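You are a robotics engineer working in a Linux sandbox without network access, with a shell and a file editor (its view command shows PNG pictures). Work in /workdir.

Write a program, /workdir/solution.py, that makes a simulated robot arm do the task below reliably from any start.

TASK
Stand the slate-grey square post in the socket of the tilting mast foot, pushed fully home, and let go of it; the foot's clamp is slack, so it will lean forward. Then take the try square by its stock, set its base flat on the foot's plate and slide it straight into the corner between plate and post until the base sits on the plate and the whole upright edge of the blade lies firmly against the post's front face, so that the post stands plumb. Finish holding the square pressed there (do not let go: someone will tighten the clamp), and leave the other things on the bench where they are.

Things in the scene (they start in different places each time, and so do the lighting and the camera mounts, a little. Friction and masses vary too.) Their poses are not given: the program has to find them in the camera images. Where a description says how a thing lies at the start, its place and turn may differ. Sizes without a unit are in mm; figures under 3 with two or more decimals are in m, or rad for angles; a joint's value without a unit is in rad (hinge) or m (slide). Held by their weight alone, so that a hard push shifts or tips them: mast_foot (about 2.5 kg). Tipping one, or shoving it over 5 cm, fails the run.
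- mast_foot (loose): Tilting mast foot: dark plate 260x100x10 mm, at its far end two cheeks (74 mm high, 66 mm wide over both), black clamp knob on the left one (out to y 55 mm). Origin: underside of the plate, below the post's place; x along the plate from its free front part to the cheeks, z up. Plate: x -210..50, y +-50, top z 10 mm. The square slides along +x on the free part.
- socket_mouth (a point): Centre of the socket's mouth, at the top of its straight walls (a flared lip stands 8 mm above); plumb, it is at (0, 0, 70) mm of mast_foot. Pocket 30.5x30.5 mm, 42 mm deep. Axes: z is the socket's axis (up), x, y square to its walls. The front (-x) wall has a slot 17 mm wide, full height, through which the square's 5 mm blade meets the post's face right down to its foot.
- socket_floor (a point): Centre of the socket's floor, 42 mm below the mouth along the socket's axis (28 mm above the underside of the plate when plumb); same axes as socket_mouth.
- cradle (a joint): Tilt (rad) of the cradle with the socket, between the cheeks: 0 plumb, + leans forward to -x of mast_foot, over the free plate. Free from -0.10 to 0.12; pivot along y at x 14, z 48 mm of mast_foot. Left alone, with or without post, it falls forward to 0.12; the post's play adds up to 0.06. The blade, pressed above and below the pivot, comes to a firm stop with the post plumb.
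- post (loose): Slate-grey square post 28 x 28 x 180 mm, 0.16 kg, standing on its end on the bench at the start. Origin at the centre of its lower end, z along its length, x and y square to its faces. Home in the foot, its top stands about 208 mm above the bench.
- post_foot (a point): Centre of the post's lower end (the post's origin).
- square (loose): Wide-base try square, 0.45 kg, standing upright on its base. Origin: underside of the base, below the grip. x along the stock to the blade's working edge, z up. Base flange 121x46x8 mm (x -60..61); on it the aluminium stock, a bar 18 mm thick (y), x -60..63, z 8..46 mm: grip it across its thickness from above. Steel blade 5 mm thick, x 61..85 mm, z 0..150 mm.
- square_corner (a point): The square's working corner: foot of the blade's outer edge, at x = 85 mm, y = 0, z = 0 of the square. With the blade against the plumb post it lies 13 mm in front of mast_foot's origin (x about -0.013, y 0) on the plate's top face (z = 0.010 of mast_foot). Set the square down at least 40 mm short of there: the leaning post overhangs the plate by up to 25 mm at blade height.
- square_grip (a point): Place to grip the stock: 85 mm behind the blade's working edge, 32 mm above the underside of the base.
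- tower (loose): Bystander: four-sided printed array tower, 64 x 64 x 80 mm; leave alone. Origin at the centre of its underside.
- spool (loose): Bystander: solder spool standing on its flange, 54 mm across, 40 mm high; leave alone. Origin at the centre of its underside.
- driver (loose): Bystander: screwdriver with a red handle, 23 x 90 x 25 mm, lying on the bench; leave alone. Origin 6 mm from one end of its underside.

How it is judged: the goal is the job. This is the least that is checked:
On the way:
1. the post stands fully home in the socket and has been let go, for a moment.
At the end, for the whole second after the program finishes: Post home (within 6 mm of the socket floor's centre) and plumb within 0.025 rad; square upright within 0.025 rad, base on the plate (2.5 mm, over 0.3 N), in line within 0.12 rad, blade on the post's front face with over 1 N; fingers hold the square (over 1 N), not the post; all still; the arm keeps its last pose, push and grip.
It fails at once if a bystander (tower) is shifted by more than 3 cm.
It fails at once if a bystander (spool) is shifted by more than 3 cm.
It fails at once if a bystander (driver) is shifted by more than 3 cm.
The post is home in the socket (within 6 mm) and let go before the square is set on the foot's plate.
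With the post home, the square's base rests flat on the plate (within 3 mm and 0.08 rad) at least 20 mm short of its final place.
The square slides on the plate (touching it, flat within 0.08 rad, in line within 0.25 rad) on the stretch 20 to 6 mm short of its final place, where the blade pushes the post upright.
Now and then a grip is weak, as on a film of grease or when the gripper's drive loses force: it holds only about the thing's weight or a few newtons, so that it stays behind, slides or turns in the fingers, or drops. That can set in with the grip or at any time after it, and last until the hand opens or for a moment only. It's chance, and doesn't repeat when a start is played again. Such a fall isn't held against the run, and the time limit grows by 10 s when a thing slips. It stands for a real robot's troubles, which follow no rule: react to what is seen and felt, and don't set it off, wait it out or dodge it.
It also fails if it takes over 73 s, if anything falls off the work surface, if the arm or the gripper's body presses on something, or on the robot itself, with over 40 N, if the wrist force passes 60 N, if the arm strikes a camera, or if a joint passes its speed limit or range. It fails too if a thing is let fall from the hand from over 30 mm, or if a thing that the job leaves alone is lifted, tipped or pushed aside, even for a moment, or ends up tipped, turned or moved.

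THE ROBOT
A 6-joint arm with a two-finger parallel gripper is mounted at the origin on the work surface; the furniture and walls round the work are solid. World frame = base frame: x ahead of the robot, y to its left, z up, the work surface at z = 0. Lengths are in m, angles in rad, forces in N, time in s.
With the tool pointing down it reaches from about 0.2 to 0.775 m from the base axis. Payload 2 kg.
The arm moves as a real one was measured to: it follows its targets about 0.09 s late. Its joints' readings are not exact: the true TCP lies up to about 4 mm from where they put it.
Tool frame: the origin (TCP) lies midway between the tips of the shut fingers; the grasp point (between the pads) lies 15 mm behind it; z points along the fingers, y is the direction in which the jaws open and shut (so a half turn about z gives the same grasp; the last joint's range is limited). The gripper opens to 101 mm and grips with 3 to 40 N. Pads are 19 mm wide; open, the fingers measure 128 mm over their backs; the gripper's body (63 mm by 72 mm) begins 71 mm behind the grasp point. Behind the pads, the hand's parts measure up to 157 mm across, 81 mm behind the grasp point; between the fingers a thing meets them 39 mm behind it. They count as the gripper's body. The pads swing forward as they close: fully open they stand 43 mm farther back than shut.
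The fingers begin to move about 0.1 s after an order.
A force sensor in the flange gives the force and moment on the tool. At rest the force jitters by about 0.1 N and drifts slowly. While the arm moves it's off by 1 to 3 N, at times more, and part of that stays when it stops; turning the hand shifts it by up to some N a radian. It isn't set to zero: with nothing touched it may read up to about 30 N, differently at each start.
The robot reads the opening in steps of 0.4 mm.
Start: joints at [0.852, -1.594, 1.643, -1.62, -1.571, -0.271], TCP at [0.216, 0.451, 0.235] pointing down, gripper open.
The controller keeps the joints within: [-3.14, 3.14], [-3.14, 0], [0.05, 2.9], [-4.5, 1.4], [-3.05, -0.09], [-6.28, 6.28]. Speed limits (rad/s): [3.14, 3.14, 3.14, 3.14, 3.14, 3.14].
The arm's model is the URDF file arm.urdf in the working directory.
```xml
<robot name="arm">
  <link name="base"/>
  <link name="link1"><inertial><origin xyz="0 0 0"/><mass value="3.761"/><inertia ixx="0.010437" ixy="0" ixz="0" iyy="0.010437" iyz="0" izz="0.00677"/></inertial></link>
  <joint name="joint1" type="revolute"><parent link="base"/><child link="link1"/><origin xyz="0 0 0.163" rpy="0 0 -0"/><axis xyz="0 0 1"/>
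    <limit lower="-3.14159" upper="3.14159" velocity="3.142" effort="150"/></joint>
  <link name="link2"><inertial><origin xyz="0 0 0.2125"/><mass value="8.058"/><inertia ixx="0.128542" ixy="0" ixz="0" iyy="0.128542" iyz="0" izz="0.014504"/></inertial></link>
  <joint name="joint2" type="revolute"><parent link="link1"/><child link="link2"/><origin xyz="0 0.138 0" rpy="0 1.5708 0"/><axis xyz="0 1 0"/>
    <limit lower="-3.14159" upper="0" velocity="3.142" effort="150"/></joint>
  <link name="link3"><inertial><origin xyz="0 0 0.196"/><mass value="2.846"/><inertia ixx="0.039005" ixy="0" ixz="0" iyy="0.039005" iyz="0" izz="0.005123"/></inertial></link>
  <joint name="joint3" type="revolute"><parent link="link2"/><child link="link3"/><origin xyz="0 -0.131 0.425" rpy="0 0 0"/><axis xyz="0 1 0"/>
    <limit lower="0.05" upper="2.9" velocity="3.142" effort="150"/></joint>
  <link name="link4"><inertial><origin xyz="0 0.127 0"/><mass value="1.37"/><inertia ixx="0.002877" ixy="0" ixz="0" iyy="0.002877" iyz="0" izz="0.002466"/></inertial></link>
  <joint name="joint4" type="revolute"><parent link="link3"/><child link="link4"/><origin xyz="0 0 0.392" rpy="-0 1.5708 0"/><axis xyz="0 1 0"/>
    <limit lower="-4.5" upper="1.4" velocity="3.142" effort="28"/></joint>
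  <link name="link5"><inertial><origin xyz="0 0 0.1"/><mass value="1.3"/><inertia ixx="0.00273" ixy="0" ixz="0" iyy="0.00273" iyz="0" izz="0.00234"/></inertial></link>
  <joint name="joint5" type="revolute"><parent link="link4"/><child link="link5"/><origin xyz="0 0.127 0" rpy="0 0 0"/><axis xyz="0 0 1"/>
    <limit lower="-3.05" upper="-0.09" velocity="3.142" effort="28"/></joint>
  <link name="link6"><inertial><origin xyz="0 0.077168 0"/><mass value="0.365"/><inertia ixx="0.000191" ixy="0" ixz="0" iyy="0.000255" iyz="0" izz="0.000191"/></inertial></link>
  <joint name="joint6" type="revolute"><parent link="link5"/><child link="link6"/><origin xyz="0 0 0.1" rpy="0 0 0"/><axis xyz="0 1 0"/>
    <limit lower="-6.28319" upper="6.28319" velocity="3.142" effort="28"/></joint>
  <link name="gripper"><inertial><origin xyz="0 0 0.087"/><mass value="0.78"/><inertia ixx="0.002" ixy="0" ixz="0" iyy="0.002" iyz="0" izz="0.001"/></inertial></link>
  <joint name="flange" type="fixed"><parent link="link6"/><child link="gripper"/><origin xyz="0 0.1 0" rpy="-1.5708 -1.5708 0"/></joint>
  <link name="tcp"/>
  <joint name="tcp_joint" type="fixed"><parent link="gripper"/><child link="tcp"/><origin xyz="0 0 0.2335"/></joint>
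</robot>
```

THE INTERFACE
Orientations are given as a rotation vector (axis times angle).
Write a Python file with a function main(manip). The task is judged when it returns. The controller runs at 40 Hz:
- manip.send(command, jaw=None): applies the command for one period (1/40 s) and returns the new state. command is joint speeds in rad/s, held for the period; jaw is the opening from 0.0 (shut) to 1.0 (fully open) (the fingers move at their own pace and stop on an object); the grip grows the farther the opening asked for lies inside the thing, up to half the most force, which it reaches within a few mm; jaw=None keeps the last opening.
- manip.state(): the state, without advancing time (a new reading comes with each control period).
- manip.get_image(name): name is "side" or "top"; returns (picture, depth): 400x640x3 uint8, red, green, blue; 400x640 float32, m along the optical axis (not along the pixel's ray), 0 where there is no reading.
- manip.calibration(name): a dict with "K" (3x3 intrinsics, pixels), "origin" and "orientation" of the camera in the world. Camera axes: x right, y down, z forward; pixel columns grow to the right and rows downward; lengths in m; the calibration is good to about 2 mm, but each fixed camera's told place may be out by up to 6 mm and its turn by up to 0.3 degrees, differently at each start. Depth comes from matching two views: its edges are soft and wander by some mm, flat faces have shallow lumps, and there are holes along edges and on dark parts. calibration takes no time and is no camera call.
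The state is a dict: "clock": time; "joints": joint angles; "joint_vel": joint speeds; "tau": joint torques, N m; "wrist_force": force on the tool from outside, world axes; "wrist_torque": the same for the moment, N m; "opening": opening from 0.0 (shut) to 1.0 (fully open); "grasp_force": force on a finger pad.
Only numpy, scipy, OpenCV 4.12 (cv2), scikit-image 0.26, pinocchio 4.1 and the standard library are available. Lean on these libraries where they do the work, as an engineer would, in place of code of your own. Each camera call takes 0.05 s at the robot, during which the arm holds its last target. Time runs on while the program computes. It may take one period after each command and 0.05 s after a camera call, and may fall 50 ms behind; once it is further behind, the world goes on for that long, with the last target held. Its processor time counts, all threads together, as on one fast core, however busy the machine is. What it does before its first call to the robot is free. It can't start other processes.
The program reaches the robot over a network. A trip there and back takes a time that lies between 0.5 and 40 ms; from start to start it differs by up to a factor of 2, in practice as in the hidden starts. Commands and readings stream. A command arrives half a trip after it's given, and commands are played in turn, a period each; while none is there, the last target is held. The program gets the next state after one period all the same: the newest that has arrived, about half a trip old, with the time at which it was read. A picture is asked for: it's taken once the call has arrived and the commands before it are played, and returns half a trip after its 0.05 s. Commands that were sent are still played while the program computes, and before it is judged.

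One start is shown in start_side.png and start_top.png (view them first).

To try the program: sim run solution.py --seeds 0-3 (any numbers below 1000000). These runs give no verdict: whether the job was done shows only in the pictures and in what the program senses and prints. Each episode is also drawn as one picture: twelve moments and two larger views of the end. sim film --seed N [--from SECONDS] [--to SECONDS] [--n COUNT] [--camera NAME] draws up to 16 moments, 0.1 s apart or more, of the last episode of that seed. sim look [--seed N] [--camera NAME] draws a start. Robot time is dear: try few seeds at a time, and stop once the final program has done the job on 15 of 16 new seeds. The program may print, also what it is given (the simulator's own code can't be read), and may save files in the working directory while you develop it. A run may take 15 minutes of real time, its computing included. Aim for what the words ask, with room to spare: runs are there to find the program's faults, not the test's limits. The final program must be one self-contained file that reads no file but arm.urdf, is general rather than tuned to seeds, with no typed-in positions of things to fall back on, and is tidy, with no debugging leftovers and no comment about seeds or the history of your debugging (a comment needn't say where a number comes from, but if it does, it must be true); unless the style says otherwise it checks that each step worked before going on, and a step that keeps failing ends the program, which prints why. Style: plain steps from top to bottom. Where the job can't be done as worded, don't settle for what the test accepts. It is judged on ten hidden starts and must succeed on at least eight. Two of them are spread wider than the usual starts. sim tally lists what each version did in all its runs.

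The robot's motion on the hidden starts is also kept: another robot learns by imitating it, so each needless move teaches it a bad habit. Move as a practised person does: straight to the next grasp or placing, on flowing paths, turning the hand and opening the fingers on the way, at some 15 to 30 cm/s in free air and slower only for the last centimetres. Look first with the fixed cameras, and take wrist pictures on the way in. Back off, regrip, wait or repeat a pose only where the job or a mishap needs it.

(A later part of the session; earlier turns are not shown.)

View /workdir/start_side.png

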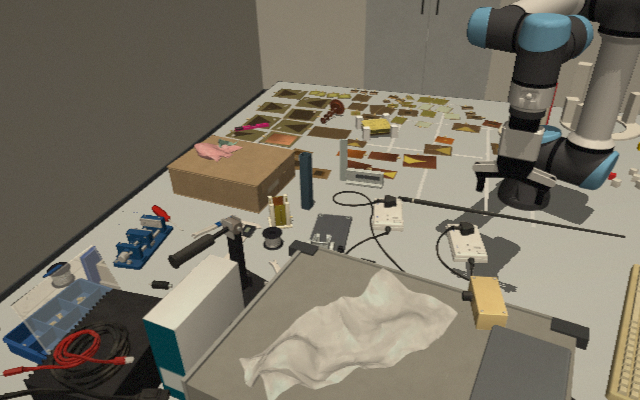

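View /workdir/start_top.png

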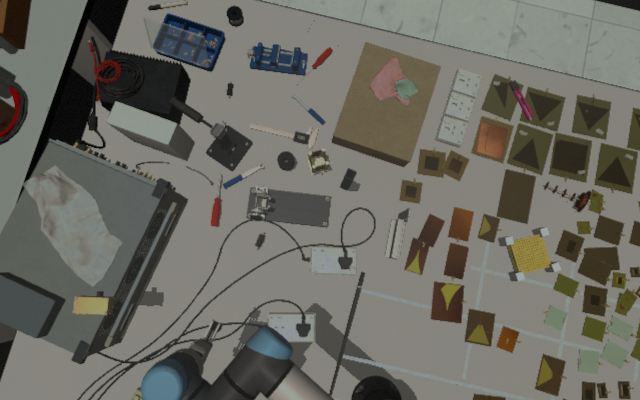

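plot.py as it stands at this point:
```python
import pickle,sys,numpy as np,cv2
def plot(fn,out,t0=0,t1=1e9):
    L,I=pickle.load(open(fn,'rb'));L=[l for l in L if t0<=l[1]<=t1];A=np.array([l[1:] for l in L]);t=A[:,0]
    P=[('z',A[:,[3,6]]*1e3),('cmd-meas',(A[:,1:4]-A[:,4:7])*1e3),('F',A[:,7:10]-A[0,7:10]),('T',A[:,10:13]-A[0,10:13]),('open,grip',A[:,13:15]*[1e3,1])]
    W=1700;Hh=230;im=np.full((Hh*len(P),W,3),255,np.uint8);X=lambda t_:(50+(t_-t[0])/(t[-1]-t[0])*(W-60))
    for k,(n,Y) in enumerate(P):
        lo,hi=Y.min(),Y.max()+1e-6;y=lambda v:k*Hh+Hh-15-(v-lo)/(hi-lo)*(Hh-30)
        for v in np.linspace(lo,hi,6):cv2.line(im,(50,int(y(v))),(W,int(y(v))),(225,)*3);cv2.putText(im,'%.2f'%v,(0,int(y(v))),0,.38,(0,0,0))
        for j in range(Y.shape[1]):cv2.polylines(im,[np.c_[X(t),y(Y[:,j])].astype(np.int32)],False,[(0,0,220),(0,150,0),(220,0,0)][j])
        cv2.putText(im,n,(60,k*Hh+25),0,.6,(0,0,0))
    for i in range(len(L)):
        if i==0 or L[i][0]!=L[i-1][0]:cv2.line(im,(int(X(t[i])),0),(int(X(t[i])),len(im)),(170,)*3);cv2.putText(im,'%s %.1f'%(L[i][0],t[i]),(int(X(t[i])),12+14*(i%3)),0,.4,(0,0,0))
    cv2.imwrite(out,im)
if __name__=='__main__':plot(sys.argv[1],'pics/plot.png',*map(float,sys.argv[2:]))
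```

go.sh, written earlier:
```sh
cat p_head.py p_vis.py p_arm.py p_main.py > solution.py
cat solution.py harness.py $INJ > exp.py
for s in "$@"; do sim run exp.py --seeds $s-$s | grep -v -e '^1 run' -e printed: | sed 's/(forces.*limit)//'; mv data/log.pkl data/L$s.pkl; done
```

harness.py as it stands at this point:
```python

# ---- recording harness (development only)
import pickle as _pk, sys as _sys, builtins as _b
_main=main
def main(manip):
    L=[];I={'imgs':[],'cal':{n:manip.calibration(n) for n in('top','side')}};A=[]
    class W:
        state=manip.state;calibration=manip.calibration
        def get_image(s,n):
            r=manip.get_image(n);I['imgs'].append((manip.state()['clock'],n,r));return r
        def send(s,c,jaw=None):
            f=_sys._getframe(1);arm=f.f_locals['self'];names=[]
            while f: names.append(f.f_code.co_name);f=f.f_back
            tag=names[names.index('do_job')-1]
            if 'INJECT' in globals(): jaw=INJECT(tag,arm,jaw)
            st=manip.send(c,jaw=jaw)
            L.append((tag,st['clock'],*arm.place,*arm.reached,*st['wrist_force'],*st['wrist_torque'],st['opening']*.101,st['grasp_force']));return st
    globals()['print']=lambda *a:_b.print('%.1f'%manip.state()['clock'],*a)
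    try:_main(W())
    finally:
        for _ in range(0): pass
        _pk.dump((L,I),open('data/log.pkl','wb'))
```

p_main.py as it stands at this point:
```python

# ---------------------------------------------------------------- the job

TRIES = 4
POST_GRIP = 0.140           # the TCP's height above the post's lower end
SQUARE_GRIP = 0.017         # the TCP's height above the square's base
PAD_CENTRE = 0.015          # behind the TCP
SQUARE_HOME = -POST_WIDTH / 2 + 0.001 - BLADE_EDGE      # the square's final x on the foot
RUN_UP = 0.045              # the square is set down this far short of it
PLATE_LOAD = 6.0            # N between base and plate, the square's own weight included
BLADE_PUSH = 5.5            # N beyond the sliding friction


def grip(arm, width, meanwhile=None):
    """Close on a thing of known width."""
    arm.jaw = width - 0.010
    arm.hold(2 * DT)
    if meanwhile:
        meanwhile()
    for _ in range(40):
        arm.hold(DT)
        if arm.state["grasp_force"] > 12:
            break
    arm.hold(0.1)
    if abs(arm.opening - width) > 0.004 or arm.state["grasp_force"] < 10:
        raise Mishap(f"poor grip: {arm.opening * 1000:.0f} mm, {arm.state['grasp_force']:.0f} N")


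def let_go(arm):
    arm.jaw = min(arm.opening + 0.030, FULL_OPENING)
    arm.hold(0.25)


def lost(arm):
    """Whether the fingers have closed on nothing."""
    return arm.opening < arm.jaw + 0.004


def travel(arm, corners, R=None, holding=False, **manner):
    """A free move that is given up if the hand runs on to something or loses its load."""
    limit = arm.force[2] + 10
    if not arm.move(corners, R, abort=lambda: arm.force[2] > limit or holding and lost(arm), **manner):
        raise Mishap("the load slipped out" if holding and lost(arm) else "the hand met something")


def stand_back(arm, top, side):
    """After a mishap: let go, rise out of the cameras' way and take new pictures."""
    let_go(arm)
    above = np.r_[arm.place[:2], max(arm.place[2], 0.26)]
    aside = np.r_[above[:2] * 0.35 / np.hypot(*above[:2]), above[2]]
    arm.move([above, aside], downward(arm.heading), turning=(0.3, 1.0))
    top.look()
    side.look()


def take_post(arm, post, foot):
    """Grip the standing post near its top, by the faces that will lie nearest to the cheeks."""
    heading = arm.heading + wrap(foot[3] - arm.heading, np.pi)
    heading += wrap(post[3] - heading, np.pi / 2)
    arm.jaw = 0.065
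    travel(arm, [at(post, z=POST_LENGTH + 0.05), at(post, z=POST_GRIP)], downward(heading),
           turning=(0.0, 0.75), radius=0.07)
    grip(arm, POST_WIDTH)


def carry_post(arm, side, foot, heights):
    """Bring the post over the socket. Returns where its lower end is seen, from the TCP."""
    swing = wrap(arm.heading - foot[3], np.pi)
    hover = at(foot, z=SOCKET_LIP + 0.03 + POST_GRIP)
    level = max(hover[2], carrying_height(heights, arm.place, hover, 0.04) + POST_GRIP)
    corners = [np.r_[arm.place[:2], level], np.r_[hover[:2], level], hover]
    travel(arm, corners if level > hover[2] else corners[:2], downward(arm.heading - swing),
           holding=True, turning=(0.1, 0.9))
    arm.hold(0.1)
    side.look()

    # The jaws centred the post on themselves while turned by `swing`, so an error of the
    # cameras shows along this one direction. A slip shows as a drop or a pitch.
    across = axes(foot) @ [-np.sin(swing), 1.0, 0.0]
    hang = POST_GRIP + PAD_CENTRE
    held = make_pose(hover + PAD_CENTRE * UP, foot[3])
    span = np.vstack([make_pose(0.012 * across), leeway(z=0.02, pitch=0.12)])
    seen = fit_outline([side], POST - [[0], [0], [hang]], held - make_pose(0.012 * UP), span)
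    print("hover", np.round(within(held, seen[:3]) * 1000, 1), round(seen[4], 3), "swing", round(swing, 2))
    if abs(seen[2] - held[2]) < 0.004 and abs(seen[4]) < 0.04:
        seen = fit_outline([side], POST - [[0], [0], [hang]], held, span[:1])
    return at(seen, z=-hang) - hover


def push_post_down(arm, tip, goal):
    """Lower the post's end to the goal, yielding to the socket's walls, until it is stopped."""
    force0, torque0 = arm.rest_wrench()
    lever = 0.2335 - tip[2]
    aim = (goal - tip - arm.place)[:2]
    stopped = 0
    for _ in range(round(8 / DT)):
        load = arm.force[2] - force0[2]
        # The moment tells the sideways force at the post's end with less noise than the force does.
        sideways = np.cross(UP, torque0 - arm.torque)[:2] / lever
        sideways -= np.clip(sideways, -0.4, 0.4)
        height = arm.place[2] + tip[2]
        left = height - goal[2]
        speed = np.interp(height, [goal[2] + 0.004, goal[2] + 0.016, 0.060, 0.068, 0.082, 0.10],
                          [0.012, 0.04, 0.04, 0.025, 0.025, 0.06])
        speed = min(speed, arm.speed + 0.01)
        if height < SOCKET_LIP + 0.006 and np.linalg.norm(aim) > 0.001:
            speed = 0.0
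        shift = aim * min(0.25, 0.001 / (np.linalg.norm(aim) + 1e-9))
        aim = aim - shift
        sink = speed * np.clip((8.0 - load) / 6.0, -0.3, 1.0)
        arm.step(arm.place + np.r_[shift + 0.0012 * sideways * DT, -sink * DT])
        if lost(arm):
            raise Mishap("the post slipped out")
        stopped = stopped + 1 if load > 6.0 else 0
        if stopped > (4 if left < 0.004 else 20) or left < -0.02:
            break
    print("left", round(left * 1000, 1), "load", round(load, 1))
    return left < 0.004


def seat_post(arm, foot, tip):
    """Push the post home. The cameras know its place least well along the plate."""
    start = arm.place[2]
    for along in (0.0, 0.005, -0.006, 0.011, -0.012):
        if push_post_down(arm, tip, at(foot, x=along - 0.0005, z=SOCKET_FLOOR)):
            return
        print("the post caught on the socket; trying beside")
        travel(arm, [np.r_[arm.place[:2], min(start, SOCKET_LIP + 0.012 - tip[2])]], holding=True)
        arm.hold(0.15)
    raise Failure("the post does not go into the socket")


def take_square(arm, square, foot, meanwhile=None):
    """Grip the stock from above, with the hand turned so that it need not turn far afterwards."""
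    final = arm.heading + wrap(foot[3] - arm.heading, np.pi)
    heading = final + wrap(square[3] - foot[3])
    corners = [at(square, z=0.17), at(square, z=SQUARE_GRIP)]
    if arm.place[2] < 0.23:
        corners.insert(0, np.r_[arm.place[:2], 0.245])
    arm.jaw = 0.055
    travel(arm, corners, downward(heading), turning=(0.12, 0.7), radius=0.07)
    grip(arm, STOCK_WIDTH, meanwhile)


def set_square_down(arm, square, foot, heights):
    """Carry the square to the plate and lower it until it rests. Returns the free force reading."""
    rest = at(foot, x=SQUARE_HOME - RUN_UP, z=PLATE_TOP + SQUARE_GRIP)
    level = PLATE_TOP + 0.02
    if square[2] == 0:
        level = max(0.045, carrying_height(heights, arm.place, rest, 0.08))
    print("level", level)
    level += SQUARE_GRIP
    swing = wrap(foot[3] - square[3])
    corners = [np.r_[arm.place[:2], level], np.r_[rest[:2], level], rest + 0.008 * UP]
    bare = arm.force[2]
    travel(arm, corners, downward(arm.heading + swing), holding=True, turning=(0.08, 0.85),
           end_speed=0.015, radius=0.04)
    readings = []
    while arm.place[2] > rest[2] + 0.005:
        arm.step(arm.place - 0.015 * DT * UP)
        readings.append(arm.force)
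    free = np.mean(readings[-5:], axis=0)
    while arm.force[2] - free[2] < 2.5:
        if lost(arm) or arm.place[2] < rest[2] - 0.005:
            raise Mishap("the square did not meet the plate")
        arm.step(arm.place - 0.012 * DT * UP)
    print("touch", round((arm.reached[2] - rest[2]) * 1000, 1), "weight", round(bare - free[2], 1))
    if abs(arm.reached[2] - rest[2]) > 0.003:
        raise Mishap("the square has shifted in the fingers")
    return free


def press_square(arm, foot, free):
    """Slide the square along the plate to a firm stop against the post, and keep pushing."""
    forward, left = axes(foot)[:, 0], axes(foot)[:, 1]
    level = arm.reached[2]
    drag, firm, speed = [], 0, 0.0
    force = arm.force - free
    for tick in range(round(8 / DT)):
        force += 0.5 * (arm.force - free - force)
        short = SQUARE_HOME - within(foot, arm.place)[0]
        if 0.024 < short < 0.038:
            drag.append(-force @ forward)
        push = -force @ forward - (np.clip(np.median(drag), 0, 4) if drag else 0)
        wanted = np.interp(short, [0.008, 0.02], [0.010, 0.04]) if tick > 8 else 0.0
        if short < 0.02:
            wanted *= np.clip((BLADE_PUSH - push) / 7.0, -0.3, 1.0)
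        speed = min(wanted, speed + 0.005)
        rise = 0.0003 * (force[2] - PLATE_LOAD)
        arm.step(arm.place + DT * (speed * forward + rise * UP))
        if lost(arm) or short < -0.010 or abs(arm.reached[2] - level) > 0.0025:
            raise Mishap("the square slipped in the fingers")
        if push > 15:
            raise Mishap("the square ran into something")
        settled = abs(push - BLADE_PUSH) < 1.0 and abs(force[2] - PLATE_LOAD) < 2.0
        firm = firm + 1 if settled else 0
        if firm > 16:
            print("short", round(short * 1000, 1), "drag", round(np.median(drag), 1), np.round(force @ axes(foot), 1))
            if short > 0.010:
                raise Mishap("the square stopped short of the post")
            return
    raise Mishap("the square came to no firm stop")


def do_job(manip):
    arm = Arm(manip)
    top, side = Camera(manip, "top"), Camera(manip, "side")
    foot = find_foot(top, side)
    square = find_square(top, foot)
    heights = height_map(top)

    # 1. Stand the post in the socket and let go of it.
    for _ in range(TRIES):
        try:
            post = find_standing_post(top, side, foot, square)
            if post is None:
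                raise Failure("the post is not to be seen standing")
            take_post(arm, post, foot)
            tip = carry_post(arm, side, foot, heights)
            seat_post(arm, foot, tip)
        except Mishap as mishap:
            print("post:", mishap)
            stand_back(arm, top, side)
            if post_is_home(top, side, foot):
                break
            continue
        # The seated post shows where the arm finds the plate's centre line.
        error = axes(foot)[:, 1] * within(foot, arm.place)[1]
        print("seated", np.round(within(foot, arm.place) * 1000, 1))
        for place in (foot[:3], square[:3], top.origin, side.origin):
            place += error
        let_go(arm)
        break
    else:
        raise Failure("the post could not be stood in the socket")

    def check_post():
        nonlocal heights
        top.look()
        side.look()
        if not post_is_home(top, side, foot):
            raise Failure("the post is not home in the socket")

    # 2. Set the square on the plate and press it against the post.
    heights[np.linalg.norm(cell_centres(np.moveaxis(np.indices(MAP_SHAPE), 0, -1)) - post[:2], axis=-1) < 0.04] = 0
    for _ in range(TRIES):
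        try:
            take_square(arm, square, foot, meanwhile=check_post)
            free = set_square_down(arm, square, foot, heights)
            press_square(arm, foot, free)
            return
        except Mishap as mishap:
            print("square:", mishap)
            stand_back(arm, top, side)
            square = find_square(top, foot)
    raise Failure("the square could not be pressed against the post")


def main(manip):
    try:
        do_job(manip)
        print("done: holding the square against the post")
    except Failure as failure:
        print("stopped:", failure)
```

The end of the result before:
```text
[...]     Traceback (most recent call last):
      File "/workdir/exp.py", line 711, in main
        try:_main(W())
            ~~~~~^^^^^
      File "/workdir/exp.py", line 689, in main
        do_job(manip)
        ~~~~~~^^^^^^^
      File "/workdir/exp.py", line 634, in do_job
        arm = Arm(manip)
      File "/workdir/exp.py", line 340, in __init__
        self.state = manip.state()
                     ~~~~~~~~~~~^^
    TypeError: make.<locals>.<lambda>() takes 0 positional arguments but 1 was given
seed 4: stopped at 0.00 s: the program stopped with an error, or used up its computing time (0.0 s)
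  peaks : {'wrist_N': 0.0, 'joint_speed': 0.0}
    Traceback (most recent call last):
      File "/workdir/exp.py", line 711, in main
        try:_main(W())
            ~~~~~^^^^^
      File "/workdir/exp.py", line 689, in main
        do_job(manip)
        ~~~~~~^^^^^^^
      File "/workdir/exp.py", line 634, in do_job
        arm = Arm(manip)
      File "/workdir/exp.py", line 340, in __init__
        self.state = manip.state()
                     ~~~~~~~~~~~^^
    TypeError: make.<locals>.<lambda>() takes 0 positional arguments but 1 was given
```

```bash
cd /workdir; sed -i 's/state=manip.state;calibration=manip.calibration/state=staticmethod(manip.state);calibration=staticmethod(manip.calibration)/' harness.py; bash go.sh 1 2 3 4
```

```text
seed 1: ran (20.7 s, 0.52 s of it while the program computed)
  peaks : {'wrist_N': 9.46, 'joint_speed': 0.64}
    6.6 hover [0.4 2.7 0. ] -0.015 swing -0.16
    9.5 left -1.0 load 9.1
    9.5 seated [ -0.9  -2.4 167.1]
    12.7 home? [ 0.     0.     0.002  0.    -0.005]
    13.0 level 0.045
    15.4 touch 1.0 weight 6.9
    19.4 short -4.7 drag 1.8 [-7.3  0.1  6. ]
    19.4 done: holding the square against the post
seed 1 drawn, picture: /workdir/pics/film_19_1.png
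seed 2: ran (33.46 s, 0.79 s of it while the program computed)
  peaks : {'wrist_N': 11.94, 'joint_speed': 0.42}
    6.7 hover [-0.2  1.8  3. ] -0.021 swing 0.09
    9.7 left -0.3 load 9.8
    9.7 seated [ -0.7  -7.2 167.8]
    12.9 home? [0.     0.     0.0025 0.     0.01  ]
    13.2 level 0.045
    15.8 touch 0.6 weight 7.2
    21.8 square: the square slipped in the fingers
    26.8 home? [0.     0.     0.0035 0.     0.1525]
    27.1 level 0.03
    28.5 touch 0.1 weight 7.9
    32.2 short -2.2 drag 2.2 [-7.9  0.4  6.3]
    32.2 done: holding the square against the post
seed 2 drawn, picture: /workdir/pics/film_20_2.png
seed 3: ran (19.15 s, 0.57 s of it while the program computed)
  peaks : {'wrist_N': 8.98, 'joint_speed': 0.4}
    5.8 hover [0.3 0.9 0. ] -0.0 swing -0.3
    8.8 left -1.0 load 9.5
    8.8 seated [  0.   -0.8 167.1]
    11.9 home? [ 0.     0.     0.001  0.    -0.015]
    12.2 level 0.0496593637385294
    14.8 touch 0.8 weight 7.9
    17.9 short 3.2 drag 1.8 [-7.2  0.1  5.9]
    17.9 done: holding the square against the post
seed 3 drawn, picture: /workdir/pics/film_21_3.png
seed 4: ran (21.06 s, 0.5 s of it while the program computed)
  peaks : {'wrist_N': 7.98, 'joint_speed': 0.64}
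    6.4 hover [1.  1.5 0.5] -0.018 swing -0.76
    9.4 left -0.8 load 9.6
    9.4 seated [  0.3  -1.1 167.3]
    12.8 home? [ 0.     0.     0.001  0.    -0.025]
    13.1 level 0.045
    15.9 touch 0.9 weight 8.0
    19.8 short -4.1 drag 1.6 [-6.9 -0.1  6. ]
    19.8 done: holding the square against the post
seed 4 drawn, picture: /workdir/pics/film_22_4.png
```

```bash
cd /workdir; python plot.py data/L2.pkl 5 23; cat > dump.py <<'E'
import pickle,sys,numpy as np
L,I=pickle.load(open(f'data/L{sys.argv[1]}.pkl','rb'));np.set_printoptions(precision=2,suppress=True,linewidth=200)
for l in [l for l in L if float(sys.argv[2])<l[1]<float(sys.argv[3])][::int(sys.argv[4])]:
    r=np.array(l[1:]);print(l[0][:8],'%.2f'%r[0],r[1:4]*1e3,r[4:7]*1e3,r[7:10],r[10:13],'%.1f %.1f'%(r[13]*1e3,r[14]))
E
python dump.py 2 16 22 6
```

View /workdir/pics/plot.png

View /workdir/pics/film_20_2.png

```text
press_sq 16.02 [566.32 157.36  27.19] [566.57 157.35  27.5 ] [-1.6  -1.06 -1.44] [-0.12  0.35 -0.05] 17.7 20.4
press_sq 16.18 [566.89 159.15  27.31] [566.6  157.45  27.54] [-1.   -2.67 -3.4 ] [-0.64  0.16 -0.03] 17.7 20.2
press_sq 16.32 [568.61 164.5   27.36] [567.55 160.4   27.54] [-0.14 -2.91 -4.36] [-0.53  0.14 -0.03] 17.7 20.1
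press_sq 16.48 [570.44 170.22  27.36] [569.33 165.96  27.56] [-0.21 -3.26 -5.82] [-0.37  0.11 -0.05] 17.7 19.9
press_sq 16.62 [572.28 175.93  27.34] [571.14 171.72  27.52] [-0.98 -2.61 -5.26] [-0.35  0.1  -0.05] 17.7 20.0
press_sq 16.77 [574.11 181.64  27.33] [573.   177.43  27.53] [-1.07 -3.54 -5.1 ] [-0.36  0.11 -0.05] 17.7 20.0
press_sq 16.93 [575.26 185.2   27.34] [574.64 182.53  27.54] [-1.06 -3.37 -4.15] [-0.36  0.07 -0.06] 17.7 20.0
press_sq 17.07 [576.14 187.93  27.34] [575.7  185.88  27.54] [-0.21 -3.23 -4.7 ] [-0.38  0.1  -0.06] 17.7 20.0
press_sq 17.23 [576.84 190.12  27.33] [576.55 188.45  27.55] [-0.66 -2.73 -4.86] [-0.39  0.1  -0.05] 17.7 20.0
press_sq 17.38 [577.37 191.77  27.33] [577.21 190.46  27.56] [-0.87 -2.75 -4.46] [-0.39  0.1  -0.06] 17.7 20.0
press_sq 17.52 [577.76 192.98  27.33] [577.71 191.98  27.56] [-0.82 -3.45 -4.88] [-0.49  0.16 -0.07] 17.7 20.0
press_sq 17.68 [578.08 194.    27.33] [578.06 193.06  27.56] [-0.73 -3.81 -4.53] [-0.57  0.16 -0.05] 17.7 20.1
press_sq 17.82 [578.39 194.95  27.34] [578.38 194.04  27.56] [-0.71 -3.42 -4.56] [-0.55  0.13 -0.05] 17.7 20.0
press_sq 17.98 [578.7  195.91  27.35] [578.67 194.99  27.56] [-0.96 -3.95 -4.15] [-0.53  0.15 -0.05] 17.7 20.0
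press_sq 18.12 [579.01 196.87  27.37] [578.97 195.95  27.58] [-0.79 -3.57 -4.36] [-0.55  0.14 -0.05] 17.7 20.0
press_sq 18.27 [579.33 197.87  27.39] [579.28 196.92  27.58] [-0.35 -3.21 -4.21] [-0.53  0.13 -0.05] 17.7 20.0
press_sq 18.43 [579.67 198.94  27.41] [579.6  197.96  27.59] [-1.03 -3.34 -4.39] [-0.51  0.14 -0.04] 17.7 20.0
press_sq 18.57 [580.02 200.04  27.41] [579.93 199.03  27.59] [-0.79 -3.09 -4.95] [-0.5   0.14 -0.04] 17.7 20.0
press_sq 18.73 [580.36 201.09  27.41] [580.3  200.14  27.59] [-0.5  -3.31 -4.51] [-0.51  0.14 -0.05] 17.7 20.0
press_sq 18.88 [580.7  202.16  27.41] [580.63 201.18  27.6 ] [-0.79 -3.27 -4.87] [-0.5   0.14 -0.05] 17.7 20.0
press_sq 19.02 [581.06 203.26  27.4 ] [580.97 202.26  27.6 ] [-1.02 -3.29 -4.85] [-0.5   0.12 -0.05] 17.7 20.0
press_sq 19.18 [581.4  204.31  27.4 ] [581.32 203.35  27.59] [-1.21 -2.95 -4.74] [-0.49  0.13 -0.05] 17.7 20.0
press_sq 19.32 [581.74 205.37  27.4 ] [581.67 204.41  27.59] [-0.99 -3.04 -4.54] [-0.5   0.13 -0.04] 17.7 20.0
press_sq 19.48 [582.05 206.35  27.41] [581.98 205.33  27.59] [-2.27 -6.53 -3.44] [-1.48  0.71 -0.02] 17.7 20.1
press_sq 19.62 [582.17 206.71  27.43] [582.1  205.77  27.49] [-2.43 -7.25 -5.33] [-1.68  0.57 -0.01] 17.7 20.0
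press_sq 19.77 [582.24 206.93  27.41] [582.18 206.03  27.44] [-1.97 -7.19 -5.16] [-1.71  0.56 -0.03] 17.7 19.9
press_sq 19.93 [582.31 207.14  27.39] [582.26 206.23  27.42] [-2.17 -7.11 -5.62] [-1.71  0.56 -0.02] 17.7 19.9
press_sq 20.07 [582.38 207.36  27.35] [582.31 206.44  27.37] [-1.82 -7.3  -5.72] [-1.71  0.56 -0.04] 17.7 19.9
press_sq 20.23 [582.44 207.57  27.31] [582.39 206.65  27.34] [-1.98 -6.86 -5.84] [-1.72  0.56 -0.04] 17.7 19.9
press_sq 20.38 [582.51 207.79  27.27] [582.45 206.88  27.29] [-2.07 -7.31 -6.01] [-1.7   0.56 -0.02] 17.7 19.9
press_sq 20.52 [582.58 208.    27.23] [582.52 207.11  27.25] [-2.25 -7.2  -5.94] [-1.7   0.57 -0.03] 17.7 19.9
press_sq 20.68 [582.65 208.2   27.18] [582.57 207.3   27.21] [-2.23 -7.12 -5.75] [-1.69  0.59 -0.02] 17.7 19.9
press_sq 20.82 [582.72 208.42  27.14] [582.65 207.51  27.16] [-2.6  -7.12 -5.29] [-1.67  0.59 -0.02] 17.7 19.9
press_sq 20.98 [582.78 208.61  27.11] [582.71 207.71  27.12] [-2.19 -7.18 -5.55] [-1.7   0.61 -0.04] 17.7 19.9
press_sq 21.12 [582.85 208.85  27.07] [582.78 207.92  27.1 ] [-2.34 -7.32 -5.52] [-1.7   0.6  -0.01] 17.7 19.9
press_sq 21.27 [582.92 209.06  27.03] [582.86 208.16  27.05] [-2.35 -6.98 -5.63] [-1.7   0.61 -0.02] 17.7 19.9
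press_sq 21.43 [583.   209.29  26.99] [582.92 208.36  27.  ] [-2.28 -7.02 -5.61] [-1.69  0.6  -0.03] 17.7 19.9
press_sq 21.57 [583.07 209.52  26.95] [582.99 208.6   26.97] [-2.46 -7.22 -5.84] [-1.69  0.62 -0.03] 17.7 19.9
press_sq 21.73 [583.13 209.72  26.92] [583.05 208.83  26.93] [-2.05 -7.14 -5.7 ] [-1.69  0.63 -0.01] 17.7 19.9
stand_ba 21.88 [583.16 209.79  26.91] [583.1  209.01  26.88] [-1.89 -7.48 -5.3 ] [-1.7   0.61 -0.03] 17.7 19.9
```

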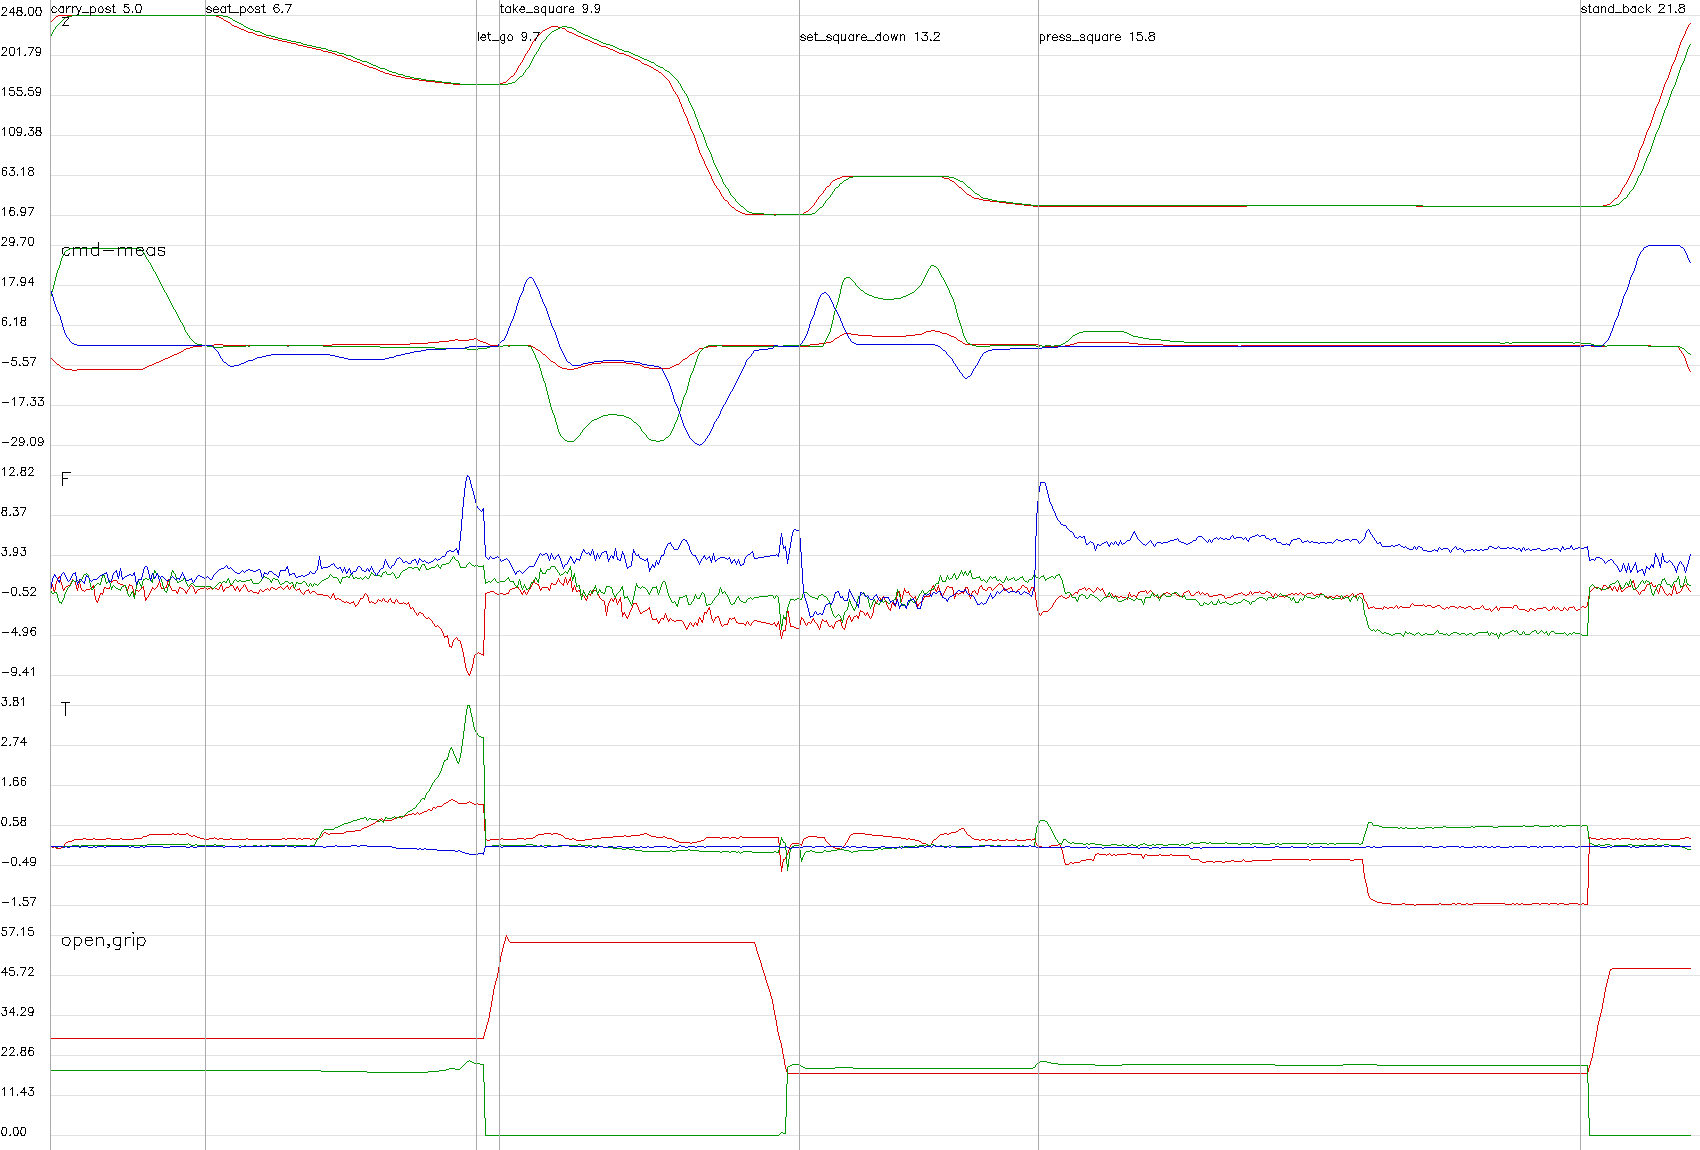

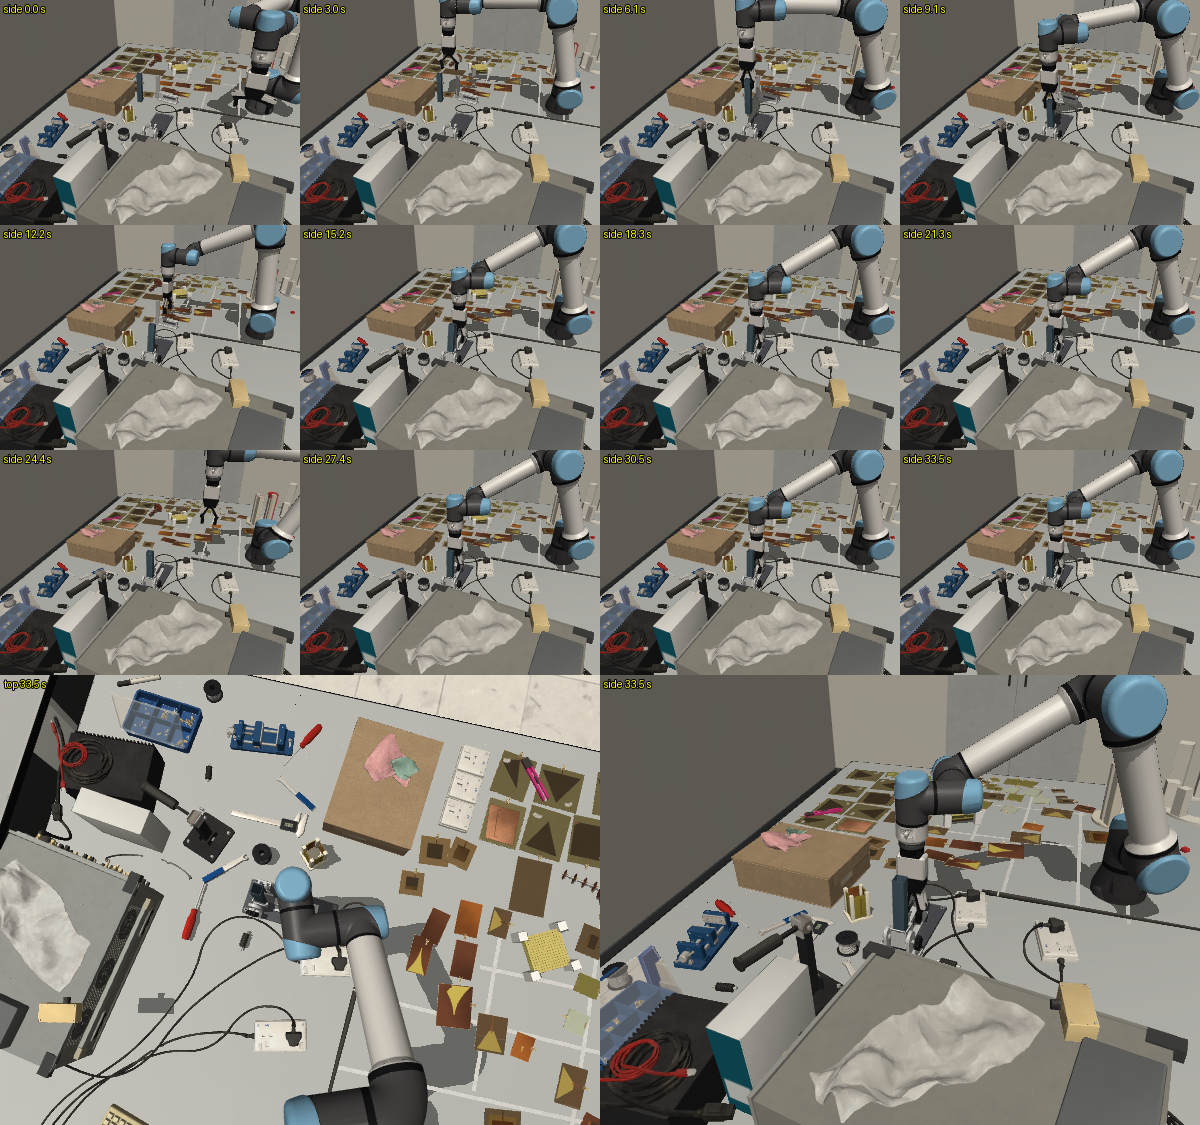

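```bash
cd /workdir; sed -i 's/np.cross(UP, torque0 - arm.torque)/np.cross(UP, arm.torque - torque0)/' p_main.py
cat > inj_drop.py <<'E'
_c=[0]
def INJECT(tag,arm,jaw):
    if tag=='carry_post' and _c[0]<1000:
        _c[0]+=1
        if DROP<_c[0]<DROP+12: return .036/.101
    return jaw
E
echo "DROP=30" | cat inj_drop.py - > i.py; INJ=i.py bash go.sh 5;  echo "DROP=14" | cat inj_drop.py - > i.py; INJ=i.py bash go.sh 6
```

```text
seed 5: ran (8.87 s, 0.59 s of it while the program computed)
  peaks : {'wrist_N': 3.02, 'joint_speed': 0.26}
    5.5 post: the load slipped out
    7.6 stopped: the post is not to be seen standing
seed 5 drawn, picture: /workdir/pics/film_23_5.png
seed 6: ran (25.61 s, 0.62 s of it while the program computed)
  peaks : {'wrist_N': 7.85, 'joint_speed': 0.43}
    5.3 post: the load slipped out
    12.2 hover [-3.3  4.8  1.5] 0.0 swing 0.76
    15.2 left -0.9 load 9.4
    15.2 seated [  3.6  -4.6 167.2]
    18.4 home? [ 0.     0.     0.001  0.    -0.02 ]
    18.8 level 0.045
    21.5 touch 0.7 weight 8.3
    24.3 short 4.6 drag 1.1 [-6.7 -0.3  6. ]
    24.3 done: holding the square against the post
seed 6 drawn, picture: /workdir/pics/film_24_6.png
```

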